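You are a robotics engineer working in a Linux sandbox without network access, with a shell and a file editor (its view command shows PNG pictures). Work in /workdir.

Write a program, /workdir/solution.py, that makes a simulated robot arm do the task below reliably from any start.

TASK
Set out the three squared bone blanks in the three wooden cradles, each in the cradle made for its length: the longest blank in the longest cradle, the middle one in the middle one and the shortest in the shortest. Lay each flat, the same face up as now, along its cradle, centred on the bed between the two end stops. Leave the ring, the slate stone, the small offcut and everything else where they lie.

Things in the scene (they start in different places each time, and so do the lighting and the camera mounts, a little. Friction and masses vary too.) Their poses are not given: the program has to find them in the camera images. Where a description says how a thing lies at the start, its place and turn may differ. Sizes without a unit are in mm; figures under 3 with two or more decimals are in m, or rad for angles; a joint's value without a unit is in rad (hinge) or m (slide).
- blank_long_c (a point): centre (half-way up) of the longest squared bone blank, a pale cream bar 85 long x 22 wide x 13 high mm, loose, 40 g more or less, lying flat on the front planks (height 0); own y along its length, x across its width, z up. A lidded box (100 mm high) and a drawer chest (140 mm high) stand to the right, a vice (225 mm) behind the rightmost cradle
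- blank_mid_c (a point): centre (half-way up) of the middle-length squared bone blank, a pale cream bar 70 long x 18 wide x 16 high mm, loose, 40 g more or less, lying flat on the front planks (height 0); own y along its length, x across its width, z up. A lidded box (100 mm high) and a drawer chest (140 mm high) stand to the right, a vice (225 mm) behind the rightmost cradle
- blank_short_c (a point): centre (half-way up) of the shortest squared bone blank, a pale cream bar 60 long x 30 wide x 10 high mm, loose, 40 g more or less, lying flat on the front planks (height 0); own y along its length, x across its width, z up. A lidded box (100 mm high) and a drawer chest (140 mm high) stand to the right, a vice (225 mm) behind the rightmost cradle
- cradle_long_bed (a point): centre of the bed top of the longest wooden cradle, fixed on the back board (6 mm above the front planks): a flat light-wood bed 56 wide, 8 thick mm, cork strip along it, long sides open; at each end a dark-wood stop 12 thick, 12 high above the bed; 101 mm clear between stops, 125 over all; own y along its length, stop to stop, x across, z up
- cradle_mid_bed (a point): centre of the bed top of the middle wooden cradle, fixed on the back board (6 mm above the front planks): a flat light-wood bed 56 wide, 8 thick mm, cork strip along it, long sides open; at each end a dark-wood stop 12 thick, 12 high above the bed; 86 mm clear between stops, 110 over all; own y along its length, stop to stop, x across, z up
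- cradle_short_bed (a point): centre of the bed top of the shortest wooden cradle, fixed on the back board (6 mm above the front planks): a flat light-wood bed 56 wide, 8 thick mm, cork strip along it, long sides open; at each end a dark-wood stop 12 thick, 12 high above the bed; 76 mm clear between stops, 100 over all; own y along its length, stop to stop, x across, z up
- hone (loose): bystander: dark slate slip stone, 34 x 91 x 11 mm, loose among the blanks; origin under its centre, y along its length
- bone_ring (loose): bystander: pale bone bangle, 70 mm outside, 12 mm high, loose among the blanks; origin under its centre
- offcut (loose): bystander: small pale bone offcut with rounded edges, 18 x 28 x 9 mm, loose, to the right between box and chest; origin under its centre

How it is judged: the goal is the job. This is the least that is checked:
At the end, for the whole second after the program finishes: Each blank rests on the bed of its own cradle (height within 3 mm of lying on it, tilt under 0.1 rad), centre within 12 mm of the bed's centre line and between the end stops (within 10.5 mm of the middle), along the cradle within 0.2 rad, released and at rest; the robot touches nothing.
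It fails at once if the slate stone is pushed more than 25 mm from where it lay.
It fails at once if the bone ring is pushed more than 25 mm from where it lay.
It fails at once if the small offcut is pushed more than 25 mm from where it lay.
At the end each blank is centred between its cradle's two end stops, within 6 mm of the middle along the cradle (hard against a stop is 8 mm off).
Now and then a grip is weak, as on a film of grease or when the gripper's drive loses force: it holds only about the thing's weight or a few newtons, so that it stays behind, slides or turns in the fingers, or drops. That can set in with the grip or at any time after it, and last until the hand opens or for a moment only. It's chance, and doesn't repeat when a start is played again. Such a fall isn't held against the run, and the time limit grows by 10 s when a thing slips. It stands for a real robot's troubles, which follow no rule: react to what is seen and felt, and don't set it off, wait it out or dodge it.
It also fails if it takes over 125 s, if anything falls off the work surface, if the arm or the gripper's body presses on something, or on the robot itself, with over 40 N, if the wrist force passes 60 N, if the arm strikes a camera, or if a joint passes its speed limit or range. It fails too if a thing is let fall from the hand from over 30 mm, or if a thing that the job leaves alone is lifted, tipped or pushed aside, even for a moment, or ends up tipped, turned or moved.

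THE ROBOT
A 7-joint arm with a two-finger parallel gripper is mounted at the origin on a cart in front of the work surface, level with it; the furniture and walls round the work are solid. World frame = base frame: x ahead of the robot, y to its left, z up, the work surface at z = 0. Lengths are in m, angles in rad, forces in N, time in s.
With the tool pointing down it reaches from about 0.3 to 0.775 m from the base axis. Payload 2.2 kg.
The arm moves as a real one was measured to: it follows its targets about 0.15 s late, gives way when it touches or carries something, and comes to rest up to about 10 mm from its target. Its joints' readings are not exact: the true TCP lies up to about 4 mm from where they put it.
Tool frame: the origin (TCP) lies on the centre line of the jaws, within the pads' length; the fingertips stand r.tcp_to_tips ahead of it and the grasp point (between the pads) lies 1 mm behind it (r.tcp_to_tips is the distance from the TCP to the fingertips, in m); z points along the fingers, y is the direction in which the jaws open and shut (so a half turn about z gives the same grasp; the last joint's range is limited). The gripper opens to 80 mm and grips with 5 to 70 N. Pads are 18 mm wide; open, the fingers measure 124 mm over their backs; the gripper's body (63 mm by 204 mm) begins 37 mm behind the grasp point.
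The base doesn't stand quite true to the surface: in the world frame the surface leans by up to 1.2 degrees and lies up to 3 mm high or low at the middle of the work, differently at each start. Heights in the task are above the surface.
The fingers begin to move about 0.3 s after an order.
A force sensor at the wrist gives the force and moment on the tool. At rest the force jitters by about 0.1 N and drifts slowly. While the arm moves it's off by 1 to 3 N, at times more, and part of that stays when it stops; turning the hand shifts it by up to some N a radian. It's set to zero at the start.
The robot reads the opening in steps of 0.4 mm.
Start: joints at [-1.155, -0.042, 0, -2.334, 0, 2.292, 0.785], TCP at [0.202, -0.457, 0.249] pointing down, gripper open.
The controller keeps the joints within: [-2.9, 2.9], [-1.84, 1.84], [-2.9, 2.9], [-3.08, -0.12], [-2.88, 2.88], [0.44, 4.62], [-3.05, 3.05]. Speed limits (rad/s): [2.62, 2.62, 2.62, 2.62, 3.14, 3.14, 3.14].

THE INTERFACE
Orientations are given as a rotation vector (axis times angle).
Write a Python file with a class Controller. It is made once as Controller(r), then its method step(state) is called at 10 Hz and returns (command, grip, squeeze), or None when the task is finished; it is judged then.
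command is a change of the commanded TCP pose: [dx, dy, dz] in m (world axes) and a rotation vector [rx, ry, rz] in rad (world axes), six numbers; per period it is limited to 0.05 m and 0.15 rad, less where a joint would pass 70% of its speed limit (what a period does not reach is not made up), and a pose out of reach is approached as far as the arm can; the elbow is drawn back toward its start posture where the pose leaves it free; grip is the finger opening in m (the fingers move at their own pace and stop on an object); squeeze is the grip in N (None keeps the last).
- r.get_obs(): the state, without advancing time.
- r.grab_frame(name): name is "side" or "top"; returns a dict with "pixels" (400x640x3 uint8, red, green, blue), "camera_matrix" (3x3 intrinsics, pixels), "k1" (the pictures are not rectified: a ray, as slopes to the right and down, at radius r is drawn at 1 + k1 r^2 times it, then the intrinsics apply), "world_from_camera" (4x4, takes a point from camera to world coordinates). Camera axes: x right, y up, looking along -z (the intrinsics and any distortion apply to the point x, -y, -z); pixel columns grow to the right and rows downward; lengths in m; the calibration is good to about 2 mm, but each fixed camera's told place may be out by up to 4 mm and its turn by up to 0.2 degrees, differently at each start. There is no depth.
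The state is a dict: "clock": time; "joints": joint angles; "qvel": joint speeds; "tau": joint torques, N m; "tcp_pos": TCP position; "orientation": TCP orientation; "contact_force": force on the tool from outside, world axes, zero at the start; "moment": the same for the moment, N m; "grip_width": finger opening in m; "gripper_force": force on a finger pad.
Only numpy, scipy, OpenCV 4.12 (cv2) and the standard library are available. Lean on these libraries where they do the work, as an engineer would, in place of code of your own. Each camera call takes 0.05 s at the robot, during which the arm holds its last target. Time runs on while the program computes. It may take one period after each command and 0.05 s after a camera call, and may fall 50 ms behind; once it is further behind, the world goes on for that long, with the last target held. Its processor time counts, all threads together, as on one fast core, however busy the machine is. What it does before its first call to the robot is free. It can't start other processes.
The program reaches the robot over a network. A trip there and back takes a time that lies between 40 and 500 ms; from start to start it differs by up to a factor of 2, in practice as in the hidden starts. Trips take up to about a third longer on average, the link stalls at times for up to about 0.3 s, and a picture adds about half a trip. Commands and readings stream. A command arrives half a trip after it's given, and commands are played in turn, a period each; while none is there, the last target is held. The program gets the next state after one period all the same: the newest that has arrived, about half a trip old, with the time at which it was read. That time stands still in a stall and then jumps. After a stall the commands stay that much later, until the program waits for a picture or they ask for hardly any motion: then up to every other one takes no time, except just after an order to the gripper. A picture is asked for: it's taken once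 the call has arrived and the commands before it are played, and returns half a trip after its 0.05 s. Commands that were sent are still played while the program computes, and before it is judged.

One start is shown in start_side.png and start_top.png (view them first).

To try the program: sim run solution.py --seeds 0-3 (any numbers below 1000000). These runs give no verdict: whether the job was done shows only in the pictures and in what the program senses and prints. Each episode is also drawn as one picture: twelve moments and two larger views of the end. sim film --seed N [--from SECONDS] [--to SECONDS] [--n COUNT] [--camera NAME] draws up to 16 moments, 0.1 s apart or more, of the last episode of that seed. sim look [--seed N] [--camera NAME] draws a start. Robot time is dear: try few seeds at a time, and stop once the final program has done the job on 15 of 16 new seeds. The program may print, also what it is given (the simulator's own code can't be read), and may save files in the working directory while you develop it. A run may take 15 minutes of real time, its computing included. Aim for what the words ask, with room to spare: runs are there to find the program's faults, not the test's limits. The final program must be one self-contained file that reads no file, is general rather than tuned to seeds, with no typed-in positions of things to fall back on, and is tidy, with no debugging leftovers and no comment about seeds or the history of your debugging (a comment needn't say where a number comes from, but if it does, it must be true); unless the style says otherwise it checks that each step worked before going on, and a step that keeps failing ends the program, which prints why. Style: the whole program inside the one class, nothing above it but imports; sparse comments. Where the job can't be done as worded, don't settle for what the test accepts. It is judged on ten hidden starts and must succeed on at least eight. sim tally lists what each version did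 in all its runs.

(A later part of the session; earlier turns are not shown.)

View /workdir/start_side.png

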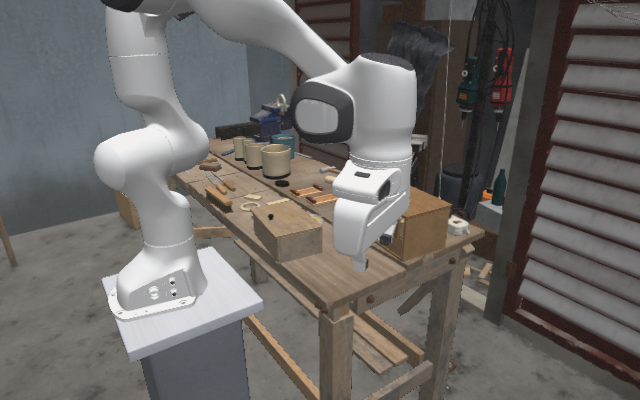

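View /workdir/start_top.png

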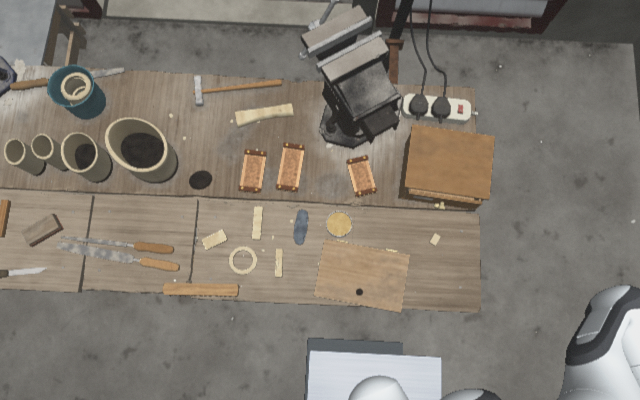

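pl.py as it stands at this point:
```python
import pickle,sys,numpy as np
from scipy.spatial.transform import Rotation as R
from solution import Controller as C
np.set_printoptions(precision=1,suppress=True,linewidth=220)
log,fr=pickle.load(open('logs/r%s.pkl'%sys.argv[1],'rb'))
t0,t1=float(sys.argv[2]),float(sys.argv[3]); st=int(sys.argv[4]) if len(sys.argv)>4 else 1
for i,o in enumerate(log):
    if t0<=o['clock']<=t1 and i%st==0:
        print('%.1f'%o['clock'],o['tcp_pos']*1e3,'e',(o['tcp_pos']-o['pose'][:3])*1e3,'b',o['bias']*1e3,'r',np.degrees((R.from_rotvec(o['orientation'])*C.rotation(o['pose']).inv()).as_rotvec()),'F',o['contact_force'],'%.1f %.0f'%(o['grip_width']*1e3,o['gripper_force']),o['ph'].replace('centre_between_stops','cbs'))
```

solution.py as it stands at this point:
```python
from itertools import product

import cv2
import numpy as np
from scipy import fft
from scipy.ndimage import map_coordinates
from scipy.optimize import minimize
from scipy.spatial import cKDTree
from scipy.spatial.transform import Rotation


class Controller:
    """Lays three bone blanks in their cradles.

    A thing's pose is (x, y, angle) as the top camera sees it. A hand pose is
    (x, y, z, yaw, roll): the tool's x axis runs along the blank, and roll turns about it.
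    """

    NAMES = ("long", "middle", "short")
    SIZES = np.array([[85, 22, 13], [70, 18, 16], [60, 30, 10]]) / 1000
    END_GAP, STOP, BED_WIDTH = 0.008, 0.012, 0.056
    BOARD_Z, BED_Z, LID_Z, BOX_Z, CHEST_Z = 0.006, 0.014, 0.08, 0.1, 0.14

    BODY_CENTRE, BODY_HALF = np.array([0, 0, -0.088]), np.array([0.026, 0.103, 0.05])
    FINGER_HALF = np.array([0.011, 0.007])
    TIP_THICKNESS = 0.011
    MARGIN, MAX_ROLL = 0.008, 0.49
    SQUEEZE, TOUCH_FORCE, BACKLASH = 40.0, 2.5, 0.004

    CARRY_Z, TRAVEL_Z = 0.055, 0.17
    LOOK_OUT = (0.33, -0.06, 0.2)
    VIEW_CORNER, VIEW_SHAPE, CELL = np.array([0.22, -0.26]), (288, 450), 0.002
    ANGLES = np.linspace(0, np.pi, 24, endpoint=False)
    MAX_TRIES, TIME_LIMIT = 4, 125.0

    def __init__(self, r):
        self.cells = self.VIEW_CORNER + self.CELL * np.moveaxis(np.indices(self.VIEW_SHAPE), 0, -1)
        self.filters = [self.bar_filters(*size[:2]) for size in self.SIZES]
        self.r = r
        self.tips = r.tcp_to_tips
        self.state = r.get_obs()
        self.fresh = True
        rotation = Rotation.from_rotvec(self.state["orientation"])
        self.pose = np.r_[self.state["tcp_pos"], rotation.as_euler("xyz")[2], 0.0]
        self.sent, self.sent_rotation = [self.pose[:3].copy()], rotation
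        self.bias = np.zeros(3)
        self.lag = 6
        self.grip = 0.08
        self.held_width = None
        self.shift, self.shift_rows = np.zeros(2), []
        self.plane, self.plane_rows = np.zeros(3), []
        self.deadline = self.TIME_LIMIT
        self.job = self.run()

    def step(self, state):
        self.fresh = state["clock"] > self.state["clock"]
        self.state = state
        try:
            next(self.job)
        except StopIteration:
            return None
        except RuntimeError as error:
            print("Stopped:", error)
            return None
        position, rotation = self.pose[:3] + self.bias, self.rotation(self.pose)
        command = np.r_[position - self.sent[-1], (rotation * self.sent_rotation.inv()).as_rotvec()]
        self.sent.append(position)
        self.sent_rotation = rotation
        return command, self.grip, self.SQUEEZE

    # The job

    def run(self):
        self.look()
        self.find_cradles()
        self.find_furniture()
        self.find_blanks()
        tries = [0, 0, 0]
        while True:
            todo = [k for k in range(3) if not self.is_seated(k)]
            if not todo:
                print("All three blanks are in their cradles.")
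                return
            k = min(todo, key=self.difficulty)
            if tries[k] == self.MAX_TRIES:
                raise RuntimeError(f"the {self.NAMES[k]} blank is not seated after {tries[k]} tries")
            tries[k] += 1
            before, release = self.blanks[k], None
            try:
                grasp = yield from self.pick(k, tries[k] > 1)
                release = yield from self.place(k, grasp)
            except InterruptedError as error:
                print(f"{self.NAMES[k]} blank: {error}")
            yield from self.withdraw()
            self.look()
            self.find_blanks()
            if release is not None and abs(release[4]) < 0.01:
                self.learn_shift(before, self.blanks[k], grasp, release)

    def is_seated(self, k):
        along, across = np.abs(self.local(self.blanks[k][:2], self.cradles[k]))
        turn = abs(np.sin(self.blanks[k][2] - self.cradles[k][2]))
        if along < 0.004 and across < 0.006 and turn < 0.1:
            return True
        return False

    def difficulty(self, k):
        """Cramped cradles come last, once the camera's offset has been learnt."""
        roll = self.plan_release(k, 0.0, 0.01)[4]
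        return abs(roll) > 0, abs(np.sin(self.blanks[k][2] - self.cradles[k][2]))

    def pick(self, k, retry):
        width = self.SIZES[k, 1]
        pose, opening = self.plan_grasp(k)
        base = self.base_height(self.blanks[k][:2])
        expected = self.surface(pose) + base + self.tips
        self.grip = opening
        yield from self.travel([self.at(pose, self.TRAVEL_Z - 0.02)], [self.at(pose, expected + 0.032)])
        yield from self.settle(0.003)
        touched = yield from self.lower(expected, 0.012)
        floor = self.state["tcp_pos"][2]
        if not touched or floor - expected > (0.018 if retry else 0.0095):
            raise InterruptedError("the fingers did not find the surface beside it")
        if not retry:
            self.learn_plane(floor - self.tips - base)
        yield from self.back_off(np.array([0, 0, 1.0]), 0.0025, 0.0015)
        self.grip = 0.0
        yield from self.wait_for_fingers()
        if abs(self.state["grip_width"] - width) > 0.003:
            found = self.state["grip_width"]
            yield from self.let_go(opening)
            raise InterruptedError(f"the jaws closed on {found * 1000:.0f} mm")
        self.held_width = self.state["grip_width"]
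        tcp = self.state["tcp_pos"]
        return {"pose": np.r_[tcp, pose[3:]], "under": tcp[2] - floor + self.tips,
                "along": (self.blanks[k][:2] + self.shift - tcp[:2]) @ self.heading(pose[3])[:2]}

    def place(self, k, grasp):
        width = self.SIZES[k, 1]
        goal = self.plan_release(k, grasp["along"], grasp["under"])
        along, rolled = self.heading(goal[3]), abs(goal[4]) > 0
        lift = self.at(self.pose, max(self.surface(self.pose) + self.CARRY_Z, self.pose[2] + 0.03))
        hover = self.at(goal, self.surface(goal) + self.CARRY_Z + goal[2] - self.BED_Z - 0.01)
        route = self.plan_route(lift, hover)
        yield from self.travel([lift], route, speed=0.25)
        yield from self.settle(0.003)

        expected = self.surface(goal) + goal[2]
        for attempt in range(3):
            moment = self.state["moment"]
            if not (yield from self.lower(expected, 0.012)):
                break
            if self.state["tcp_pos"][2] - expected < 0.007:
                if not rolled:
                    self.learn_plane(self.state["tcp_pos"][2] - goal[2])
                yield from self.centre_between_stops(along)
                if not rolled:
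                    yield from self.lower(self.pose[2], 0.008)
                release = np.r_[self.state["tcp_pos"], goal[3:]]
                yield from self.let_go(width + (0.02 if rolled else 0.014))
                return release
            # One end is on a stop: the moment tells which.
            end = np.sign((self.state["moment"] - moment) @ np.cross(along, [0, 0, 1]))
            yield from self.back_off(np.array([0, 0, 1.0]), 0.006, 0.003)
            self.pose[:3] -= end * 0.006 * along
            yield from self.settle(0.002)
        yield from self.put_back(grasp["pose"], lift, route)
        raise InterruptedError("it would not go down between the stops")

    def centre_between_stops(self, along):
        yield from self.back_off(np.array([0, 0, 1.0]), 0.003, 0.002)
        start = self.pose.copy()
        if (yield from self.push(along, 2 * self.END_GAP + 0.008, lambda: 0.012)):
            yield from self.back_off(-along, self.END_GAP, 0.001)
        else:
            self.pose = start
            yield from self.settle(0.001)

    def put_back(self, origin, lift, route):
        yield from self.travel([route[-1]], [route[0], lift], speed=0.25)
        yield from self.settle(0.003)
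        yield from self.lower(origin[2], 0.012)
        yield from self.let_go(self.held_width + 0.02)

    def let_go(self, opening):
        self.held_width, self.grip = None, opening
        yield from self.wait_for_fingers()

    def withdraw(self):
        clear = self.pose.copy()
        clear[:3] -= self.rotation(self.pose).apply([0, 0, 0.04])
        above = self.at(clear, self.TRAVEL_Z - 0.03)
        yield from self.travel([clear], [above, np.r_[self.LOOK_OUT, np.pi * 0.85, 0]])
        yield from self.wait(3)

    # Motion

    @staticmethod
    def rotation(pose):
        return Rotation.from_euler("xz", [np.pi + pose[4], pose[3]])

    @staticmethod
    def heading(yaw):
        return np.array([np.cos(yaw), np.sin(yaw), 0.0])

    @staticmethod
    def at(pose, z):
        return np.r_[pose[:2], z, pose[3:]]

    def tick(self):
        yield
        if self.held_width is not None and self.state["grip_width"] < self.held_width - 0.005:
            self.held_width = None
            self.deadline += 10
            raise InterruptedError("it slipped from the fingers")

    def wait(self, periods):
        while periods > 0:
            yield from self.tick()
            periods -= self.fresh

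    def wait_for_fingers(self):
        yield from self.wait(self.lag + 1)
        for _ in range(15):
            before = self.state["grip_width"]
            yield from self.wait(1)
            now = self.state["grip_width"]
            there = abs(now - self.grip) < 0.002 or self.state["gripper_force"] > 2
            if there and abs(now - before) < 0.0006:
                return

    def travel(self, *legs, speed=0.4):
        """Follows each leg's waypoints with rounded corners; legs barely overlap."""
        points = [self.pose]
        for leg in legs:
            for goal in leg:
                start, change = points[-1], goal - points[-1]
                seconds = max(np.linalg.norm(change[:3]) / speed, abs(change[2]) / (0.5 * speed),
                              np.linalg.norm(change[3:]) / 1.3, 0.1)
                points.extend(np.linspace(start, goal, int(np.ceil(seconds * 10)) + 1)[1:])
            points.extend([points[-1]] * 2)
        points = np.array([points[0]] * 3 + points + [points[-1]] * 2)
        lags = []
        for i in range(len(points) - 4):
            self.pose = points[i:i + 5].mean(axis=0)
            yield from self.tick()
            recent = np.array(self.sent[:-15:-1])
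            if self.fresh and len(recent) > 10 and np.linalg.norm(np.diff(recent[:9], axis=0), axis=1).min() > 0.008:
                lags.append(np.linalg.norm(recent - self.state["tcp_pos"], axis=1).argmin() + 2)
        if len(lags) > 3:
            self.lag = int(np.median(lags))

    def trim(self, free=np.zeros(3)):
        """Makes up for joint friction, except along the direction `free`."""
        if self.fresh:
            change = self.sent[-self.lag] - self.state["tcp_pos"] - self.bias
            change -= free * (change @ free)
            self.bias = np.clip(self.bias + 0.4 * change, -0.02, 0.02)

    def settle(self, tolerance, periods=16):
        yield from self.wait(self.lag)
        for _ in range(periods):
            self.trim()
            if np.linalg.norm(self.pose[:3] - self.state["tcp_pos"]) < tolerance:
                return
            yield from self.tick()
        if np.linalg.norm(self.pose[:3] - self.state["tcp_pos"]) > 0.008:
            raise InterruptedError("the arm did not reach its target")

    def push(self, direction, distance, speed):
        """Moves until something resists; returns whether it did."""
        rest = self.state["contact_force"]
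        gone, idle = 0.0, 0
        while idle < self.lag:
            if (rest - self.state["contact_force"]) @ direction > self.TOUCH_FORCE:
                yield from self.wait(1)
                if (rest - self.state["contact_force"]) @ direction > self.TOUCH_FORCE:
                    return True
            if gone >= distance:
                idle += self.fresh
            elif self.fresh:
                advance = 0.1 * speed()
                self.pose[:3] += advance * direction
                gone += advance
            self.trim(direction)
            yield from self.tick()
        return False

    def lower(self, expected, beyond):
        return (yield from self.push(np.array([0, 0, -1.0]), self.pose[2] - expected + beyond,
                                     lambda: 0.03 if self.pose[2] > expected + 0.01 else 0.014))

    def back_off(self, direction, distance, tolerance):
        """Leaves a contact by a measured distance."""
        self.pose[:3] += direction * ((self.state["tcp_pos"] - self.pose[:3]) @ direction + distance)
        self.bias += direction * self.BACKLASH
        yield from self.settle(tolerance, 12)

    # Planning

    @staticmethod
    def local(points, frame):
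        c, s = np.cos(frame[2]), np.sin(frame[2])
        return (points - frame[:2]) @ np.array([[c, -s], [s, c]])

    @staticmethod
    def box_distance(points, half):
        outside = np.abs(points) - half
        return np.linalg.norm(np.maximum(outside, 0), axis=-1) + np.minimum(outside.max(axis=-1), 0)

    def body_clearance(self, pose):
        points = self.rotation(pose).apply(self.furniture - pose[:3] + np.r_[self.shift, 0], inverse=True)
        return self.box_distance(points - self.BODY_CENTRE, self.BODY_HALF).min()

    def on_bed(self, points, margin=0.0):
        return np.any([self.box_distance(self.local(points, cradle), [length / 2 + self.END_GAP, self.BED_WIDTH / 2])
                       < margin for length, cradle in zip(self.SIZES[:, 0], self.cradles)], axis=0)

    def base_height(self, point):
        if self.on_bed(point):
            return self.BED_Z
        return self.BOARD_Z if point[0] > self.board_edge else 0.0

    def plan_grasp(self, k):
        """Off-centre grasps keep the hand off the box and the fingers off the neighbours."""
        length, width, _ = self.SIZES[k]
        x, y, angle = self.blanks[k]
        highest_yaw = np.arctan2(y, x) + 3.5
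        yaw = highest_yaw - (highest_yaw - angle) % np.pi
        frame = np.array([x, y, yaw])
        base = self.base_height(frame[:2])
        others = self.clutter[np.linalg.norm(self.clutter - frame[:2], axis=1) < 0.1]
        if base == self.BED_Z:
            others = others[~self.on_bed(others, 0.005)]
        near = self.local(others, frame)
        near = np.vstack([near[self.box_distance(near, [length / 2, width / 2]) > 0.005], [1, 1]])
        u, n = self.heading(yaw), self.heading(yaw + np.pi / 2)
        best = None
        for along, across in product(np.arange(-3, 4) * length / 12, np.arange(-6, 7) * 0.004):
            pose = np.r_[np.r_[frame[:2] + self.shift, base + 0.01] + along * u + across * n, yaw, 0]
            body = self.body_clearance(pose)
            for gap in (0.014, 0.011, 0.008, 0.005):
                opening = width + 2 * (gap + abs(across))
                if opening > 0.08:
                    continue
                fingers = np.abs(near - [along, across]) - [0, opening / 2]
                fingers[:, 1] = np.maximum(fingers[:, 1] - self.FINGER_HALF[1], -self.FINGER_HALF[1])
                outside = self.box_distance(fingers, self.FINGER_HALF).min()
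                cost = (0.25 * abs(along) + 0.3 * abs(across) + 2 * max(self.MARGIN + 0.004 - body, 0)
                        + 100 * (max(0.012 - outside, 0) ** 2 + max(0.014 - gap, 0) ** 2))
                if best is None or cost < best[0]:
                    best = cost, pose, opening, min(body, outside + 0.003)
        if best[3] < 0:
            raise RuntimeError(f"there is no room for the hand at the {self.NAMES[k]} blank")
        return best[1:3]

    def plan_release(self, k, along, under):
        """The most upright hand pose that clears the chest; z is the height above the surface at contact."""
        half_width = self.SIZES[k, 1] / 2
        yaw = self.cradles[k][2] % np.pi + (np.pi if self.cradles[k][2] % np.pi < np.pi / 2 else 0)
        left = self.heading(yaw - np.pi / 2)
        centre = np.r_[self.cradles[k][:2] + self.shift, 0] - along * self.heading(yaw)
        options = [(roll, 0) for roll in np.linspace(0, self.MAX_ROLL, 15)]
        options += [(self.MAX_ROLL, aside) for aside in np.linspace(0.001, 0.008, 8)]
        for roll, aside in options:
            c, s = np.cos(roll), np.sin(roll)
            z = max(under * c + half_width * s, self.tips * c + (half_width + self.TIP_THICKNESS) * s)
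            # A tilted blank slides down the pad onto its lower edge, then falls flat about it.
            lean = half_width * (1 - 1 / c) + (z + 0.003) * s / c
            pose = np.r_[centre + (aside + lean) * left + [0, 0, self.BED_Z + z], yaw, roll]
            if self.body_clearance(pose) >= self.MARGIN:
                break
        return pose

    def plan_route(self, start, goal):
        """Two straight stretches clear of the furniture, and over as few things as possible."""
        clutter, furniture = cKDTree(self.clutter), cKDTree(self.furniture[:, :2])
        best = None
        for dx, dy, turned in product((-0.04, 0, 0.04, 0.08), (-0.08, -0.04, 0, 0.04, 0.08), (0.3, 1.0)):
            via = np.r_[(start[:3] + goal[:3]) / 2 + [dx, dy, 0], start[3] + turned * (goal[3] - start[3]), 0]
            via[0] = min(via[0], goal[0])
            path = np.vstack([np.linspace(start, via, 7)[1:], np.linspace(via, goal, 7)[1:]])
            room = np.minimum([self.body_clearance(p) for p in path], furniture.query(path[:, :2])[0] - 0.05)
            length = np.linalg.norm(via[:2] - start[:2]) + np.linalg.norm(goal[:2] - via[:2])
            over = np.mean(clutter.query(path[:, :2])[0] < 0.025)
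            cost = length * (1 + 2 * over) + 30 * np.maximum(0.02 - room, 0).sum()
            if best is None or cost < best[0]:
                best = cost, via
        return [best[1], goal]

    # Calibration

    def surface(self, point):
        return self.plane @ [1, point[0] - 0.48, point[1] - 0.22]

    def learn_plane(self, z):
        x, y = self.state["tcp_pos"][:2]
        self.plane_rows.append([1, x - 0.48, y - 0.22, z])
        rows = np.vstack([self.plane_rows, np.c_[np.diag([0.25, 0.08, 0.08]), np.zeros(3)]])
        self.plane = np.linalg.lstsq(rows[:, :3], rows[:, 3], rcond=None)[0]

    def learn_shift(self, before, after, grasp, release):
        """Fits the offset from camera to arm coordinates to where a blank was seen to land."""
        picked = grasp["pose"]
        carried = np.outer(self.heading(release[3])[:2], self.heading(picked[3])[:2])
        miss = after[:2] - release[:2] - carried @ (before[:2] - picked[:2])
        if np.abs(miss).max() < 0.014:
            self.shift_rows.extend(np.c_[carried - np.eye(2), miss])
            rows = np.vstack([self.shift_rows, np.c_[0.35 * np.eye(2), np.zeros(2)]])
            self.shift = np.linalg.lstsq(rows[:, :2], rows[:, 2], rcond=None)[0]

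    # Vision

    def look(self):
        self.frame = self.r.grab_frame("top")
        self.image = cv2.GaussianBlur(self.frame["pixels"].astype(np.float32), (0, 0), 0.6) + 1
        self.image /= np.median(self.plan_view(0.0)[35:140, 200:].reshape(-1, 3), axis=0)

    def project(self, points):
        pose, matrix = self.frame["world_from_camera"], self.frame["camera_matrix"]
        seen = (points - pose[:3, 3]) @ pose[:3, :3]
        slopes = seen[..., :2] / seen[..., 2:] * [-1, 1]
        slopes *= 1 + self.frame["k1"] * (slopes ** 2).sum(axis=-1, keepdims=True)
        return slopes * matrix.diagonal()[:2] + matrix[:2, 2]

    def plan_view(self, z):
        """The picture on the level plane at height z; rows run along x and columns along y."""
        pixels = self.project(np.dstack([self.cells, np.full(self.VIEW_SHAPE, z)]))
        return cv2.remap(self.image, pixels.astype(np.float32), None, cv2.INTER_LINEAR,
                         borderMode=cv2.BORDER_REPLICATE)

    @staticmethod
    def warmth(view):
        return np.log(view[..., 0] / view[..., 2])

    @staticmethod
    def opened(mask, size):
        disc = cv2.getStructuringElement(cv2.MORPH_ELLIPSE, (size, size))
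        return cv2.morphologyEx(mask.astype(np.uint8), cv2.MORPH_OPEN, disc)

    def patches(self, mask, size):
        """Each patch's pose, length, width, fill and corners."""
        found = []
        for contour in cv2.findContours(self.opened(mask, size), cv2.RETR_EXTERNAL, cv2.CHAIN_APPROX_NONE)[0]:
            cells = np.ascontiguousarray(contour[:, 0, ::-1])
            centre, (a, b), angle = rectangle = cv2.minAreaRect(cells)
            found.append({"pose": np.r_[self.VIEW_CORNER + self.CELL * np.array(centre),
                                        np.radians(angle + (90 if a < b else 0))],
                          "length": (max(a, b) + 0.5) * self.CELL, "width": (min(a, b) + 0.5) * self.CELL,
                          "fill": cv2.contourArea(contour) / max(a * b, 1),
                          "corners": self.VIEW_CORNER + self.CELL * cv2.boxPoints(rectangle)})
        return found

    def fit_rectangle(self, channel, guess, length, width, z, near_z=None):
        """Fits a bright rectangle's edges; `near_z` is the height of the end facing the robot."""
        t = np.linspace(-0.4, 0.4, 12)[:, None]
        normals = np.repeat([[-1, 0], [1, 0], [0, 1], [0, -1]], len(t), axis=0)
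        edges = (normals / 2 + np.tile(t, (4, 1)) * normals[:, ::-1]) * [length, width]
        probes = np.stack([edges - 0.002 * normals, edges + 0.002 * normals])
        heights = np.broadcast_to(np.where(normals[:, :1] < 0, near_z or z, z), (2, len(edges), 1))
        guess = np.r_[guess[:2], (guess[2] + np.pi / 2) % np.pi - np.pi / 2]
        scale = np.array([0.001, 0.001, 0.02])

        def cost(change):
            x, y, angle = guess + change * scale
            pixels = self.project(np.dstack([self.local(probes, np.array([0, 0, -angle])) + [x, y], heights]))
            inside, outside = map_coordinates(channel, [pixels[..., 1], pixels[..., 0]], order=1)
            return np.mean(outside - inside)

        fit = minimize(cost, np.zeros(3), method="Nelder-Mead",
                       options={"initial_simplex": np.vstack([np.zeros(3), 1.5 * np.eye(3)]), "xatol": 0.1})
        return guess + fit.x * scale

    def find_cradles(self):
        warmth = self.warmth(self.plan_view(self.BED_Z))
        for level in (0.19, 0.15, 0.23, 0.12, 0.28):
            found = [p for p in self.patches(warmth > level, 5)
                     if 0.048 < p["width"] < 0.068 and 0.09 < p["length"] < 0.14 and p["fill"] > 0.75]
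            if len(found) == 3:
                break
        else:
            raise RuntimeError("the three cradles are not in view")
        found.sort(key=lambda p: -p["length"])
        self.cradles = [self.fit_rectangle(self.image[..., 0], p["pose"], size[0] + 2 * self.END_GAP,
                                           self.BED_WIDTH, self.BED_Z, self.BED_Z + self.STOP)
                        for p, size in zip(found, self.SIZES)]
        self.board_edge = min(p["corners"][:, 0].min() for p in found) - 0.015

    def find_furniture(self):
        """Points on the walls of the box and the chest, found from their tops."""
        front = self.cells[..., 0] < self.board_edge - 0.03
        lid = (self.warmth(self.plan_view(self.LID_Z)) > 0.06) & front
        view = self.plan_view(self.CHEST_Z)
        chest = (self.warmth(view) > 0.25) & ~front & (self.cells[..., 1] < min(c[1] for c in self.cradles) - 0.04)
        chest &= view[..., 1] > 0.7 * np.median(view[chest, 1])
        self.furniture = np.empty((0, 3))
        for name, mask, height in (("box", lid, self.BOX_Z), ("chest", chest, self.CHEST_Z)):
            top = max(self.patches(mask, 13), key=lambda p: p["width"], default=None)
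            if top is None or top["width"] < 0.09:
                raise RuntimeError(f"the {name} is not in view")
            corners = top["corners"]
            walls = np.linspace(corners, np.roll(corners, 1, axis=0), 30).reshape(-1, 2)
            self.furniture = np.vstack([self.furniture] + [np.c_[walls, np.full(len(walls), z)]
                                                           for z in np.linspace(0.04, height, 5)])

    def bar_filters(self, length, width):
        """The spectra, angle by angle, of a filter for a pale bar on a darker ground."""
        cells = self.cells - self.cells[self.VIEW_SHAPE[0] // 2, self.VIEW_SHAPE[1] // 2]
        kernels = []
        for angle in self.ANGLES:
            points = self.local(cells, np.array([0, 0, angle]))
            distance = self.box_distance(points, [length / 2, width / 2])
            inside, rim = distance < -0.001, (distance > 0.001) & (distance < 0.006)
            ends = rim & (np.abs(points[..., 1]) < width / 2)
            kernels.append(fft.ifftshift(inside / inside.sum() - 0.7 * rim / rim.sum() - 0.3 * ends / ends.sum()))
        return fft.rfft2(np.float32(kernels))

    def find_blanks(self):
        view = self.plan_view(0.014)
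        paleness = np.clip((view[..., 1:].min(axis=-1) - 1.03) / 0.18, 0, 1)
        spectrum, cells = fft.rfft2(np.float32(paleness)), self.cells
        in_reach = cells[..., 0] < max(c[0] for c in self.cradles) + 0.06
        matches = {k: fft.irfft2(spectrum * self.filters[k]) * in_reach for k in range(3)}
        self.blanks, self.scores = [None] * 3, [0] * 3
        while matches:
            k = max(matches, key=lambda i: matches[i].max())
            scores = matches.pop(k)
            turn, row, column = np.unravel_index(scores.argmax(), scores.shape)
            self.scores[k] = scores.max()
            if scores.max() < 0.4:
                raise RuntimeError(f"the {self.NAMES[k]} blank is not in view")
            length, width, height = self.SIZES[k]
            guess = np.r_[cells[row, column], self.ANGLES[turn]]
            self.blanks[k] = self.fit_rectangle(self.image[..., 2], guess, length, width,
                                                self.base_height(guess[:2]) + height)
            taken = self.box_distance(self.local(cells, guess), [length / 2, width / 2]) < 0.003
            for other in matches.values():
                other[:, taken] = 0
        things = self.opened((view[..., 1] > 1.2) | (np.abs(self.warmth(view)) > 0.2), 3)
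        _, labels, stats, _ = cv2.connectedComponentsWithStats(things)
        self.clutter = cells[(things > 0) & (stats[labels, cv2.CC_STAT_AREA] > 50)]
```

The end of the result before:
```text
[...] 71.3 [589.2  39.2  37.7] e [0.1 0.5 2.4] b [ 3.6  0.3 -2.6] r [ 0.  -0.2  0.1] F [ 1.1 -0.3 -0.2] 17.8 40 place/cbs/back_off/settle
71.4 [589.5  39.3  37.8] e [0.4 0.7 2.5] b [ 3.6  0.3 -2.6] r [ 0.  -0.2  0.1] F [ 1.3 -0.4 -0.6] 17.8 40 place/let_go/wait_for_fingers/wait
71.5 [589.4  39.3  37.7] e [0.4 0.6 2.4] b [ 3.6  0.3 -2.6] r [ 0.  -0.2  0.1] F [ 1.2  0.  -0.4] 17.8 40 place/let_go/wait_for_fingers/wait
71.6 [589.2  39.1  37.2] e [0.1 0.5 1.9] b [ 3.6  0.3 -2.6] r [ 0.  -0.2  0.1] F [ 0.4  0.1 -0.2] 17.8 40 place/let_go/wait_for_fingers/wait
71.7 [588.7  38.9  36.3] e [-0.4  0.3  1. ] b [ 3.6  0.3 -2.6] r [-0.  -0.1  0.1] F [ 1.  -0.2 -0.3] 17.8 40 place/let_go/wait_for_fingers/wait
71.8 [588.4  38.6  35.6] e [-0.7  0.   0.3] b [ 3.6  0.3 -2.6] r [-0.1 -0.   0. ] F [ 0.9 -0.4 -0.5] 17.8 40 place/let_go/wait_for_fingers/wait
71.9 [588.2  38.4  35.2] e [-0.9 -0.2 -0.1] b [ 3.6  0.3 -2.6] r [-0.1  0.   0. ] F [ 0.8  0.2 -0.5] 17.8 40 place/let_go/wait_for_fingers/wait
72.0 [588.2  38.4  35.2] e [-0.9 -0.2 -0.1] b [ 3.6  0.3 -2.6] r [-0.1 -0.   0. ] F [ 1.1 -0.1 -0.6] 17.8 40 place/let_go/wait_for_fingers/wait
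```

```bash
cd /workdir; python3 pl.py 0.2312 53.5 69 2 | cut -c1-170
```

```text
53.6 [434.1 230.7  14. ] e [ 0.2 -0.1 -2.5] b [5.2 4.8 1.6] r [-0.2  1.1  0.3] F [-4.7 -6.7  7.5] 69.9 4 pick/back_off/settle/wait
53.9 [434.1 230.7  14. ] e [ 0.2 -0.1 -2.5] b [5.2 4.8 1.6] r [-0.3  1.   0.4] F [-4.7 -6.9  8. ] 69.9 4 pick/back_off/settle/wait
54.0 [437.3 232.3  15.9] e [ 3.4  1.5 -0.7] b [3.8 4.2 1.8] r [-0.1  0.7  0.4] F [-0.6 -4.3  0.8] 69.9 0 pick/back_off/settle
54.2 [437.8 232.5  16.1] e [ 3.9  1.7 -0.4] b [2.2 3.5 1.9] r [-0.1  0.7  0.3] F [-0.7 -4.4  0.3] 69.9 0 pick/back_off/settle
54.4 [437.7 232.7  16.1] e [ 3.8  1.9 -0.4] b [1.6 3.2 2. ] r [-0.1  0.7  0.3] F [-0.2 -4.3  0.2] 69.9 0 pick/back_off/settle
54.6 [437.5 232.8  16. ] e [ 3.6  2.  -0.5] b [0.3 2.4 2.2] r [-0.1  0.7  0.2] F [-0.5 -4.5  0.3] 69.9 0 pick/back_off/settle
54.8 [436.8 232.4  15.6] e [ 2.9  1.6 -0.9] b [-0.6  1.9  2.6] r [-0.1  0.7  0.2] F [-0.4 -4.6 -0.2] 69.9 0 pick/back_off/settle
55.0 [435.9 231.9  15.1] e [ 2.   1.1 -1.4] b [-0.9  1.8  3. ] r [-0.2  0.8  0.1] F [-1.1 -4.4  0.2] 69.9 0 pick/back_off/settle
55.2 [434.9 231.4  14.6] e [ 1.   0.6 -1.9] b [-0.9  1.7  3.4] r [-0.3  0.9  0.1] F [-0.7 -4.3  0.1] 69.9 0 pick/wait_for_fingers/wait
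55.5 [434.7 231.3  14.9] e [ 0.8  0.5 -1.7] b [-0.9  1.7  3.4] r [-0.3  0.9  0. ] F [-0.5 -4.5  0.3] 69.9 0 pick/wait_for_fingers/wait
55.6 [434.7 231.3  15.5] e [ 0.8  0.5 -1. ] b [-0.9  1.7  3.4] r [-0.2  0.9 -0. ] F [-0.5 -4.4  0.1] 69.9 0 pick/wait_for_fingers/wait
55.9 [434.6 231.2  15.6] e [ 0.6  0.5 -1. ] b [-0.9  1.7  3.4] r [-0.3  0.9 -0.1] F [-0.7 -4.5  0.3] 61.6 0 pick/wait_for_fingers/wait
56.0 [434.5 231.2  15.6] e [ 0.6  0.5 -1. ] b [-0.9  1.7  3.4] r [-0.3  0.9 -0.1] F [-0.6 -4.5  0.3] 43.5 0 pick/wait_for_fingers/wait
56.2 [434.4 231.2  15.5] e [ 0.5  0.4 -1. ] b [-0.9  1.7  3.4] r [-0.3  0.9 -0.2] F [-0.6 -4.8 -0.1] 23.4 0 pick/wait_for_fingers/wait
56.4 [434.6 231.3  15.7] e [ 0.6  0.5 -3.1] b [-0.9  1.7  3.4] r [-0.3  0.9 -0.2] F [-0.5 -4.4  0.2] 18.9 36 place/travel
56.6 [434.5 231.3  15.7] e [  0.6   0.5 -14.2] b [-0.9  1.7  3.4] r [-0.3  0.9 -0.2] F [-0.5 -4.5 -0.1] 18.9 36 place/travel
56.8 [434.8 231.4  16.4] e [  0.9   0.6 -31.4] b [-0.9  1.7  3.4] r [-0.2  0.8 -0.3] F [-0.5 -5.1 -0.7] 18.9 36 place/travel
57.0 [437.4 232.6  23.5] e [ -0.2   0.6 -35.3] b [-0.9  1.7  3.4] r [ 0.1  0.2 -1.3] F [-2.1 -3.8 -0.5] 18.9 36 place/travel
57.2 [440.  233.7  41. ] e [-15.7  -4.7 -19.9] b [-0.9  1.7  3.4] r [ 0.5 -0.7 -6.3] F [-0.8 -4.6 -1.1] 18.9 36 place/travel
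57.4 [440.7 233.7  55.6] e [-46.2 -10.9  -5.1] b [-0.9  1.7  3.4] r [  0.5  -0.8 -15.3] F [-0.4 -4.4  0.4] 18.9 36 place/travel
57.6 [445.4 235.9  63.1] e [-70.1   4.1   2.5] b [-0.9  1.7  3.4] r [  0.7  -0.9 -24.5] F [-0.6 -4.5 -0.1] 18.9 36 place/travel
57.8 [475.1 243.   73.1] e [-62.7  44.6  12.6] b [-0.9  1.7  3.4] r [  0.9  -1.2 -28.8] F [-0.6 -5.   0.7] 18.9 36 place/travel
58.0 [506.2 232.4  69.2] e [-52.4  72.5   8.9] b [-0.9  1.7  3.4] r [  0.7  -1.  -31.7] F [ 1.8 -4.6  1.4] 18.9 36 place/travel
58.2 [532.  201.   65.2] e [-41.2  68.    5. ] b [-0.9  1.7  3.4] r [  0.3  -0.9 -28.9] F [ 0.6 -2.7  1.2] 18.9 36 place/travel
58.4 [552.8 160.3  65.9] e [-26.7  38.9   5.7] b [-0.9  1.7  3.4] r [  0.1  -0.9 -20. ] F [ 1.9 -3.6  0.8] 18.9 36 place/travel
58.6 [567.7 131.1  66.4] e [-11.7   9.7   6.2] b [-0.9  1.7  3.4] r [ 0.1 -0.8 -9.3] F [ 1.7 -3.5 -0.5] 18.9 36 place/settle/wait
58.9 [574.9 120.1  65.5] e [-4.5 -1.3  5.3] b [-0.9  1.7  3.4] r [ 0.3 -0.7 -3.1] F [ 2.5 -3.5 -0.4] 18.9 36 place/settle/wait
59.0 [575.5 120.7  65.1] e [-3.9 -0.7  4.9] b [0.6 2.  1.4] r [ 0.3 -0.6 -1.6] F [ 1.5 -2.9  0.1] 18.9 36 place/settle
59.2 [575.4 121.   65.1] e [-4.  -0.4  4.9] b [ 2.2  2.1 -0.5] r [ 0.3 -0.6 -1.1] F [ 1.5 -3.1 -0.3] 18.9 36 place/settle
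59.4 [575.6 121.1  64.9] e [-3.8 -0.4  4.8] b [ 2.6  2.1 -1.1] r [ 0.3 -0.6 -0.9] F [ 1.7 -3.   0.2] 18.9 36 place/settle
59.6 [577.2 121.1  62.3] e [-2.2 -0.3  2.2] b [ 3.3  2.2 -1.6] r [ 0.3 -0.5 -0.7] F [ 1.7 -3.1 -0.3] 18.9 36 place/settle
59.8 [578.3 120.8  60.9] e [-1.1 -0.6  6.7] b [ 3.5  2.5 -1.6] r [ 0.1 -0.6 -0.6] F [ 1.2 -3.4 -0.5] 18.9 36 place/lower/push
60.0 [579.1 120.9  60.6] e [-0.3 -0.5 12.4] b [ 3.4  2.6 -1.6] r [ 0.  -0.6 -0.6] F [ 1.9 -3.1 -0.4] 18.9 36 place/lower/push
60.2 [578.  121.   56.5] e [-1.4 -0.4 14.3] b [ 4.1  2.7 -1.6] r [-0.1 -0.3 -0.6] F [ 2.3 -2.3 -0.2] 18.9 36 place/lower/push
60.4 [576.9 120.9  49.9] e [-2.5 -0.5 12.1] b [ 5.2  2.9 -1.6] r [-0.2  0.2 -0.6] F [ 1.4 -3.1 -0.1] 18.9 36 place/lower/push
60.6 [576.8 120.8  45.3] e [-2.6 -0.6 10.3] b [ 5.8  3.1 -1.6] r [-0.3  0.5 -0.6] F [ 1.6 -3.3 -0.9] 18.9 36 place/lower/push
60.8 [577.5 120.9  39.5] e [-1.9 -0.5  7.3] b [ 6.3  3.2 -1.6] r [-0.3  0.9 -0.5] F [ 2.2 -3.2 -0.2] 18.9 36 place/lower/push
61.0 [578.4 121.2  36.9] e [-1.  -0.2  7.5] b [ 6.4  3.2 -1.6] r [-0.3  1.  -0.5] F [ 1.6 -3.5 -0.2] 18.9 36 place/lower/push
61.2 [578.6 121.3  34.4] e [-0.8 -0.1  7.8] b [ 6.7  3.3 -1.6] r [-0.4  1.1 -0.5] F [ 1.9 -3.3 -0.6] 18.9 36 place/lower/push
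61.4 [578.5 121.3  31.7] e [-0.9 -0.1  8. ] b [ 7.   3.3 -1.6] r [-0.4  1.3 -0.5] F [ 1.1 -3.6  0.3] 18.9 36 place/lower/push
61.6 [579.  121.3  29.7] e [-0.4 -0.1  8.8] b [ 7.   3.3 -1.6] r [-0.4  1.2 -0.5] F [ 1.4 -3.3  1.2] 18.9 37 place/lower/push
61.8 [579.7 121.5  28.9] e [0.3 0.1 9.4] b [ 6.9  3.3 -1.6] r [-0.4  1.1 -0.6] F [ 1.  -3.6  3.2] 18.9 37 place/lower/push/wait
62.0 [580.  121.6  28.6] e [ 0.6  0.2 -3. ] b [6.9 3.3 2.4] r [-0.4  1.1 -0.6] F [ 0.4 -3.4  5.5] 18.9 37 place/cbs/back_off/settle/wait
62.2 [580.4 121.7  28.7] e [ 1.   0.3 -2.9] b [6.9 3.3 2.4] r [-0.4  1.  -0.6] F [ 0.8 -3.1  3.4] 18.9 37 place/cbs/back_off/settle/wait
62.4 [584.1 122.6  31.3] e [ 4.7  1.2 -0.4] b [5.  2.8 2.6] r [-0.2  0.6 -0.5] F [ 1.7 -3.   0.3] 18.9 36 place/cbs/back_off/settle
62.6 [584.5 122.6  31.5] e [ 5.1  1.2 -0.1] b [3.  2.4 2.5] r [-0.2  0.6 -0.5] F [ 1.8 -3.3 -0.1] 18.9 36 place/cbs/back_off/settle
62.8 [584.5 122.7  31.5] e [ 5.1  1.3 -0.2] b [2.3 2.2 2.6] r [-0.2  0.6 -0.5] F [ 1.5 -3.2 -0.4] 18.9 36 place/cbs/back_off/settle
63.0 [584.  122.5  31.1] e [ 4.6  1.1 -0.5] b [0.5 1.7 2.8] r [-0.2  0.6 -0.5] F [ 1.1 -3.4  0.1] 18.9 36 place/cbs/back_off/settle
63.2 [583.  122.3  30.5] e [ 3.6  0.9 -1.2] b [-0.5  1.5  3.3] r [-0.2  0.7 -0.5] F [ 1.6 -3.3 -0.4] 18.9 36 place/cbs/back_off/settle
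63.4 [582.4 122.1  30. ] e [ 2.9  0.7 -1.6] b [-1.1  1.4  3.9] r [-0.2  0.8 -0.5] F [ 2.2 -3.   0.5] 18.9 36 place/cbs/back_off/settle
63.6 [581.5 121.9  30.2] e [ 3.3  0.6 -1.4] b [-1.5  1.3  4.2] r [-0.2  0.9 -0.5] F [ 2.  -3.1 -0.2] 18.9 36 place/cbs/push
63.8 [580.4 121.6  30.5] e [ 4.5  0.7 -1.1] b [-1.5  1.2  4.5] r [-0.2  0.9 -0.5] F [ 1.7 -3.1 -0.8] 18.9 36 place/cbs/push
64.0 [579.2 121.4  30.7] e [ 5.8  0.8 -0.9] b [-1.5  1.2  4.8] r [-0.3  1.  -0.5] F [ 1.7 -2.9 -0.1] 18.9 36 place/cbs/push
64.2 [576.9 121.1  30.9] e [ 5.8  0.7 -0.7] b [-1.5  1.2  5. ] r [-0.3  1.2 -0.5] F [ 1.6 -3.1 -0.6] 18.9 36 place/cbs/push
64.4 [574.  120.8  31.4] e [ 5.3  0.7 -0.2] b [-1.5  1.2  4.9] r [-0.3  1.3 -0.5] F [ 1.5 -3.3 -0.1] 18.9 36 place/cbs/push
64.6 [572.2 120.5  31.8] e [5.9 0.7 0.2] b [-1.5  1.2  4.8] r [-0.4  1.4 -0.5] F [ 2.8 -3.  -0.3] 18.9 36 place/cbs/push
64.8 [572.  120.5  32.2] e [6.9 0.8 0.5] b [-1.5  1.2  4.7] r [-0.3  1.  -0.5] F [ 4.7 -2.8 -0.8] 18.9 36 place/cbs/push/wait
65.0 [571.8 120.5  32.3] e [-8.  -1.   0.7] b [2.5 1.7 4.7] r [-0.2  0.7 -0.5] F [ 6.3 -2.6 -1. ] 18.9 36 place/cbs/back_off/settle/wait
65.2 [573.5 120.5  33.5] e [-6.4 -1.   1.8] b [2.5 1.7 4.7] r [-0.2  0.4 -0.5] F [ 0.6 -3.5 -1.6] 18.9 36 place/cbs/back_off/settle/wait
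65.5 [580.2 120.6  37.9] e [ 0.4 -0.8  6.3] b [2.3 2.1 2.2] r [-0.  -0.4 -0.6] F [ 1.8 -3.2 -0.3] 18.9 36 place/cbs/back_off/settle
65.6 [580.2 120.8  37.9] e [ 0.3 -0.7  6.2] b [ 2.2  2.3 -0.2] r [-0.  -0.4 -0.5] F [ 1.5 -3.2 -0.1] 18.9 36 place/cbs/back_off/settle
65.8 [579.3 121.1  36.4] e [-0.5 -0.3  4.7] b [ 2.5  2.2 -0.1] r [-0.  -0.2 -0.5] F [ 1.9 -3.1 -0.2] 18.9 36 place/cbs/back_off/settle
66.0 [578.6 121.1  35. ] e [-1.2 -0.4  3.3] b [ 3.1  2.4 -1.5] r [-0.  -0.1 -0.5] F [ 1.9 -3.2 -0.5] 18.9 36 place/cbs/back_off/settle
66.2 [578.  121.   33.7] e [-1.9 -0.5  2.1] b [ 3.7  2.6 -2.1] r [-0.1  0.  -0.5] F [ 1.5 -3.2 -0.2] 18.9 36 place/cbs/back_off/settle
66.4 [578.1 121.   33.1] e [-1.7 -0.5  1.5] b [ 4.2  2.7 -2.1] r [-0.1  0.1 -0.5] F [ 1.7 -3.2 -0.3] 18.9 36 place/cbs/back_off/settle
66.6 [578.7 121.2  32.3] e [-1.2 -0.2  2.1] b [ 4.5  2.7 -2.3] r [-0.1  0.1 -0.5] F [ 1.7 -3.2 -0.3] 18.9 36 place/lower/push
66.8 [579.5 121.4  32.2] e [-0.4 -0.1  4.7] b [ 4.4  2.7 -2.3] r [-0.1  0.  -0.5] F [ 1.5 -3.4 -0.2] 18.9 36 place/lower/push
67.0 [579.4 121.3  31.1] e [-0.5 -0.1  6.5] b [ 4.6  2.8 -2.3] r [-0.1  0.1 -0.5] F [ 1.9 -3.3 -0.4] 18.9 36 place/lower/push
67.2 [579.1 121.3  28.8] e [-0.7 -0.2  5.6] b [ 5.   2.9 -2.3] r [-0.1  0.2 -0.6] F [ 1.2 -3.3  2.2] 18.9 37 place/lower/push
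67.4 [579.6 121.4  28.6] e [-0.3 -0.1  5.4] b [ 5.   2.9 -2.3] r [-0.1  0.2 -0.5] F [ 0.9 -3.3  4.2] 18.9 37 place/lower/push/wait
67.6 [579.9 121.5  28.6] e [0.1 0.  5.4] b [ 5.   2.9 -2.3] r [-0.1  0.2 -0.6] F [ 0.4 -3.1  4.5] 18.9 37 place/let_go/wait_for_fingers/wait
67.8 [580.  121.5  28.6] e [0.1 0.1 5.4] b [ 5.   2.9 -2.3] r [-0.1  0.2 -0.6] F [ 0.5 -3.4  4.6] 18.9 37 place/let_go/wait_for_fingers/wait
68.0 [579.9 121.5  28.4] e [0.  0.  5.2] b [ 5.   2.9 -2.3] r [-0.1  0.2 -0.6] F [ 2.  -3.5  0.9] 20.0 0 place/let_go/wait_for_fingers/wait
68.2 [579.8 119.1  26.4] e [-0.1 -2.3  3.1] b [ 5.   2.9 -2.3] r [-0.2  0.4 -0.5] F [-2.1 -6.1  5.2] 31.8 3 place/let_go/wait_for_fingers/wait
68.4 [579.8 118.9  26.4] e [-0.1 -2.5 -4.9] b [ 5.   2.9 -2.3] r [-0.2  0.4 -0.4] F [-1.3 -6.   5.5] 32.1 3 withdraw/travel
68.6 [579.8 118.9  26.4] e [ -0.1  -2.5 -20.9] b [ 5.   2.9 -2.3] r [-0.2  0.4 -0.4] F [-1.5 -6.2  5.2] 32.1 3 withdraw/travel
68.8 [581.8 120.3  27.9] e [  2.   -1.1 -36.6] b [ 5.   2.9 -2.3] r [-0.2  0.1 -0.3] F [ 1.1 -2.8 -0.6] 32.1 0 withdraw/travel
```

```bash
cd /workdir; python3 - <<'E'
s=open('solution.py').read()
a=s.index("    def run(self):"); b=s.index("    # Motion")
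s=s[:a]+'''    def run(self):
        self.look()
        self.find_cradles()
        self.find_furniture()
        self.find_blanks()
        tries = [0, 0, 0]
        while todo := [k for k in range(3) if not self.is_seated(k)]:
            grasps = {k: self.plan_grasp(k) for k in todo if tries[k] < self.MAX_TRIES}
            grasps = {k: grasp for k, grasp in grasps.items() if grasp is not None}
            left = " and ".join(self.NAMES[k] for k in todo)
            if not grasps:
                raise RuntimeError(f"not seated: {left}; out of tries, or no room for the hand")
            if self.state["clock"] > self.deadline - self.SECONDS_PER_BLANK:
                raise RuntimeError(f"not seated: {left}; no time for another try")
            k = min(grasps, key=lambda i: self.difficulty(i, grasps[i]))
            tries[k] += 1
            grasp, before, release = grasps[k], self.blanks[k], None
            try:
                yield from self.pick(k, grasp, tries[k] > 1)
                release = yield from self.place(k, grasp)
            except InterruptedError as error:
                print(f"The {self.NAMES[k]} blank: {error}.")
            yield from self.withdraw()
            self.look()
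            self.find_blanks()
            if release is not None and release[4] == 0 and grasp["skew"] == 0:
                self.learn_shift(before, self.blanks[k], grasp["pose"], release)
        print("All three blanks are in their cradles.")

    def is_seated(self, k):
        along, across = np.abs(self.local(self.blanks[k][:2], self.cradles[k]))
        turn = abs(np.sin(self.blanks[k][2] - self.cradles[k][2]))
        return along < 0.004 and across < 0.007 and turn < 0.12

    def difficulty(self, k, grasp):
        """Cramped grasps and cradles come last, once the camera's offset has been learnt."""
        release = self.plan_release(k, 0.0, 0.01)
        return release[4] > 0, grasp["cost"] + 0.002 * abs(release[3] - grasp["pose"][3])

    def pick(self, k, grasp, retry):
        """Feels for the surface beside the blank, grips it, and notes in `grasp` how it is held."""
        width, pose = self.SIZES[k, 1], grasp["pose"]
        base = self.base_height(self.blanks[k][:2])
        expected = self.surface(pose) + base + self.tips
        self.grip = grasp["opening"]
        yield from self.travel([self.at(pose, self.TRAVEL_Z)], [self.at(pose, expected + 0.036)])
        yield from self.steady()
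        touched = yield from self.lower(expected)
        floor = self.state["tcp_pos"][2]
        if not touched or floor - expected > (0.009 if self.plane_rows and not retry else 0.018):
            raise InterruptedError("the fingers did not find the surface beside it")
        yield from self.back_off(self.UP, 0.0025, 0.002)
        self.grip = 0.0
        yield from self.wait_for_fingers()
        excess = self.state["grip_width"] - width
        if abs(excess) > 0.004:
            yield from self.let_go(grasp["opening"])
            raise InterruptedError(f"the jaws closed on {(width + excess) * 1000:.0f} mm")
        if not retry:
            self.learn_plane(floor - self.tips - base)
        self.held_width = width + excess
        tcp = self.state["tcp_pos"]
        grasp["pose"] = np.r_[tcp, pose[3:]]
        grasp["under"] = tcp[2] - floor + self.tips
        grasp["along"] = (self.blanks[k][:2] + self.shift - tcp[:2]) @ self.heading(pose[3])[:2]
        # A blank dragged by one end wedges askew, which widens the jaws.
        grasp["skew"] = grasp["twist"] * max(excess, 0) / 0.014

    def place(self, k, grasp):
        goal = self.plan_release(k, grasp["along"], grasp["under"])
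        along, tilted = self.heading(goal[3]), goal[4] > 0
        goal[3] -= grasp["skew"]
        expected = self.surface(goal) + goal[2]
        lift = self.at(self.pose, max(self.surface(self.pose) + self.CARRY_Z, self.pose[2] + 0.03))
        yield from self.travel([lift], self.plan_route(lift, self.at(goal, expected + 0.03)), speed=0.25)
        yield from self.steady()
        yield from self.seat(expected, along)
        if not tilted:
            if not (yield from self.lower(self.pose[2])):
                raise InterruptedError("it did not reach the bed")
            self.pose[2] = self.state["tcp_pos"][2]
        release = np.r_[self.state["tcp_pos"], goal[3:]]
        yield from self.let_go(self.SIZES[k, 1] + (0.02 if tilted else 0.014))
        return release

    def seat(self, expected, along):
        """Feels for the bed, then for the near stop, and backs away from that by the end gap."""
        for tries_left in (3, 2, 1, 0):
            if not (yield from self.lower(expected)):
                raise InterruptedError("it did not reach the bed")
            high = self.state["tcp_pos"][2] - expected
            end = (yield from self.touching_end(along)) if high > 0.006 else 0
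            if high > 0.018 or (high > 0.006 and not tries_left):
                yield from self.press_level(expected)
                high = 0.0
            elif high < 0.006 and self.pose[4] == 0:
                self.learn_plane(self.surface(self.pose) + high)
            yield from self.back_off(self.UP, 0.004, 0.003)
            start = self.pose[:2].copy()
            if high < 0.01:
                # A weak grip slides instead of resisting, but still leaves the blank against the stop.
                felt = yield from self.push(along, 2 * self.END_GAP + 0.004, lambda: 0.012)
                if felt or high <= 0.006:
                    yield from self.back_off(-along, self.END_GAP, 0.0015)
                    return
            self.pose[:2] = start - end * 0.007 * along[:2]
            yield from self.settle(0.002)

    def touching_end(self, along):
        """Tells from the moment which end of the blank rests on a stop."""
        yield from self.wait(self.lag - 2)
        lever = self.rotation(self.pose).apply([0, 0, self.SENSOR_TO_TCP])
        force, moment = self.state["contact_force"] - self.rest_force, self.state["moment"] - self.rest_moment
        return np.sign((moment - np.cross(lever, force)) @ np.cross(along, self.UP))

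    def press_level(self, expected):
        """Presses a blank that has turned in the fingers flat again, with the grip eased."""
        self.squeeze = 5.0
        yield from self.wait(4)
        yield from self.push(-self.UP, max(self.pose[2] - expected, 0) + 0.006, lambda: 0.02, 10.0)
        self.squeeze = self.SQUEEZE
        yield from self.wait(self.lag)

    def let_go(self, opening):
        self.held_width, self.grip = None, opening
        yield from self.wait_for_fingers()
        if self.state["grip_width"] < opening - 0.006:
            raise InterruptedError("the jaws did not open")

    def withdraw(self):
        self.squeeze = self.SQUEEZE
        if self.held_width is not None:
            yield from self.let_go(self.held_width + 0.014)
        clear = self.pose.copy()
        clear[:3] -= self.rotation(self.pose).apply([0, 0, 0.04])
        yield from self.travel([clear], [self.at(clear, self.TRAVEL_Z), np.array(self.LOOK_OUT)])
        yield from self.wait(3)

'''+s[b:]
s=s.replace('''        except RuntimeError as error:
            print("Stopped:", error)''','''        except (RuntimeError, InterruptedError) as error:
            print("Stopped:", error)''')
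s=s.replace("self.grip, self.SQUEEZE\n","self.grip, self.squeeze\n").replace("        self.grip = 0.08\n","        self.grip, self.squeeze = 0.08, self.SQUEEZE\n")
s=s.replace("CARRY_Z, TRAVEL_Z = 0.055, 0.17","UP = np.array([0, 0, 1.0])\n    CARRY_Z, TRAVEL_Z = 0.055, 0.155").replace("LOOK_OUT = (0.33, -0.06, 0.2)","LOOK_OUT = (0.33, -0.06, 0.2, 2.7, 0.0)")
s=s.replace("MAX_TRIES, TIME_LIMIT = 4, 125.0","MAX_TRIES, TIME_LIMIT, SECONDS_PER_BLANK = 4, 125.0, 24.0").replace("TIP_THICKNESS = 0.011","TIP_THICKNESS, SENSOR_TO_TCP = 0.011, 0.21")
a=s.index("    def push(self"); b=s.index("    # Planning")
s=s[:a]+'''    def steady(self):
        """Settles in free air and takes the force readings there as zero."""
        yield from self.settle(0.003)
        self.rest_force, self.rest_moment = self.state["contact_force"], self.state["moment"]

    def push(self, direction, distance, speed, force=TOUCH_FORCE):
        """Moves until something resists; returns whether it did."""
        gone, idle, felt = 0.0, 0, 0
        while idle < self.lag:
            if self.fresh:
                felt = felt + 1 if (self.rest_force - self.state["contact_force"]) @ direction > force else 0
                if felt == 2:
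                    return True
                if gone >= distance:
                    idle += 1
                elif not felt:
                    advance = 0.1 * speed()
                    self.pose[:3] += advance * direction
                    gone += advance
            self.trim(direction)
            yield from self.tick()
        return False

    def lower(self, expected):
        return (yield from self.push(-self.UP, self.pose[2] - expected + 0.022,
                                     lambda: 0.03 if self.pose[2] > expected + 0.01 else 0.014))

    def back_off(self, direction, distance, tolerance):
        """Leaves a contact by a measured distance."""
        self.pose[:3] += direction * ((self.state["tcp_pos"] - self.pose[:3]) @ direction + distance)
        self.bias += direction * self.BACKLASH
        yield from self.settle(tolerance, 12)

'''+s[b:]
s=s.replace("np.arctan2(y, x) + 3.5","np.arctan2(y, x) + 3.35")
s=s.replace('''                cost = (0.25 * abs(along) + 0.3 * abs(across) + 2 * max(self.MARGIN + 0.004 - body, 0)
                        + 100 * (max(0.012 - outside, 0) ** 2 + max(0.014 - gap, 0) ** 2))
                if best is None or cost < best[0]:
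                    best = cost, pose, opening, min(body, outside + 0.003)
        if best[3] < 0:
            raise RuntimeError(f"there is no room for the hand at the {self.NAMES[k]} blank")
        return best[1:3]
''','''                cost = (0.35 * abs(along) + 0.25 * abs(across) + 2 * max(self.MARGIN + 0.003 - body, 0)
                        + 100 * (max(0.012 - outside, 0) ** 2 + max(0.014 - gap, 0) ** 2))
                if body > 0 and outside > -0.003 and (best is None or cost < best["cost"]):
                    best = {"cost": cost, "pose": pose, "opening": opening,
                            "twist": np.sign(along * across) * (abs(along) > 0.008)}
        return best
''')
s=s.replace("def learn_shift(self, before, after, grasp, release)","def learn_shift(self, before, after, picked, release)").replace('''        picked = grasp["pose"]\n''','')
s=s.replace("        self.held_width = None\n        self.shift","        self.held_width = self.rest_force = self.rest_moment = None\n        self.shift")
open('solution.py','w').write(s)
E
cat solution.py tail.py > dev.py; sed -i 's/^VERB=True/VERB=False/' dev.py; sim run dev.py --seeds 0-2,4,5,11
```

```text
seed 0: ran (72.8 s, 1.07 s of it while the program computed)
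  peaks (forces smoothed over 0.04 s; joint_speed as a share of its limit): {'wrist_N': 13.62, 'joint_speed': 0.49}
  printed:
    All three blanks are in their cradles.
    END 70.5 [[0.6, 1.0, -0.9], [1.4, -1.9, -5.6], [-0.4, -0.5, -0.7]] shift [-3.6 -1.8] plane [ 6.2  3.8 10.2] lag 6 maxroll 0.00
    tag 0.2312
seed 1: ran (75.35 s, 1.27 s of it while the program computed)
  peaks (forces smoothed over 0.04 s; joint_speed as a share of its limit): {'wrist_N': 18.99, 'joint_speed': 0.62}
  printed:
    All three blanks are in their cradles.
    END 73.5 [[2.3, 6.4, -0.9], [2.0, 0.4, -0.5], [1.1, -0.8, -0.6]] shift [ 3.7 -5.1] plane [  1.4 -11.1   1.1] lag 5 maxroll 0.00
    tag 0.2550
seed 2: ran (102.43 s, 1.99 s of it while the program computed)
  peaks (forces smoothed over 0.04 s; joint_speed as a share of its limit): {'wrist_N': 14.34, 'joint_speed': 0.68}
  printed:
    The short blank: the jaws closed on 4 mm.
    The short blank: the jaws closed on 0 mm.
    The short blank: the jaws closed on 0 mm.
    The short blank: the jaws closed on 0 mm.
    Stopped: not seated: middle and short; out of tries, or no room for the hand
    END 100.6 [[1.3, 2.1, -0.4], [-443.5, -144.2, 7.2], [-253.9, 18.3, 71.6]] shift [-3.5 -2. ] plane [3.  3.2 7.9] lag 5 maxroll 0.00
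    tag 0.2127
seed 4: ran (73.08 s, 0.86 s of it while the program computed)
  peaks (forces smoothed over 0.04 s; joint_speed as a share of its limit): {'wrist_N': 20.09, 'joint_speed': 0.68}
  printed:
    All three blanks are in their cradles.
    END 71.2 [[1.0, 0.0, -0.2], [0.7, 4.3, -0.2], [2.1, -0.4, 0.3]] shift [ 3.7 -3.5] plane [ 4.3 -5.6 -0.3] lag 5 maxroll 0.00
    tag 0.2501
seed 5: ran (70.88 s, 1.02 s of it while the program computed)
  peaks (forces smoothed over 0.04 s; joint_speed as a share of its limit): {'wrist_N': 14.3, 'joint_speed': 0.51}
  printed:
    All three blanks are in their cradles.
    END 68.9 [[1.2, 0.2, -0.8], [1.6, 0.5, 1.2], [2.8, -2.0, -5.2]] shift [ 0.2 -0.9] plane [ 2.9  3.  15.9] lag 5 maxroll 0.00
    tag 0.2077
seed 11: ran (140.38 s, 2.17 s of it while the program computed)
  peaks (forces smoothed over 0.04 s; joint_speed as a share of its limit): {'wrist_N': 13.85, 'joint_speed': 0.69}
  printed:
    The middle blank: it slipped from the fingers.
    Stopped: not seated: middle; out of tries, or no room for the hand
    END 138.5 [[1.4, -2.4, -0.6], [-319.2, 51.6, 3.6], [0.4, 0.5, -0.7]] shift [1.5 1. ] plane [-1.9  8.1 -0.7] lag 6 maxroll 0.49
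    tag 0.2003
seed 0 drawn, picture: /workdir/pics/film_21_0.png
seed 1 drawn, picture: /workdir/pics/film_21_1.png
seed 2 drawn, picture: /workdir/pics/film_21_2.png
seed 4 drawn, picture: /workdir/pics/film_21_4.png
seed 5 drawn, picture: /workdir/pics/film_21_5.png
seed 11 drawn, picture: /workdir/pics/film_21_11.png
6 run
```

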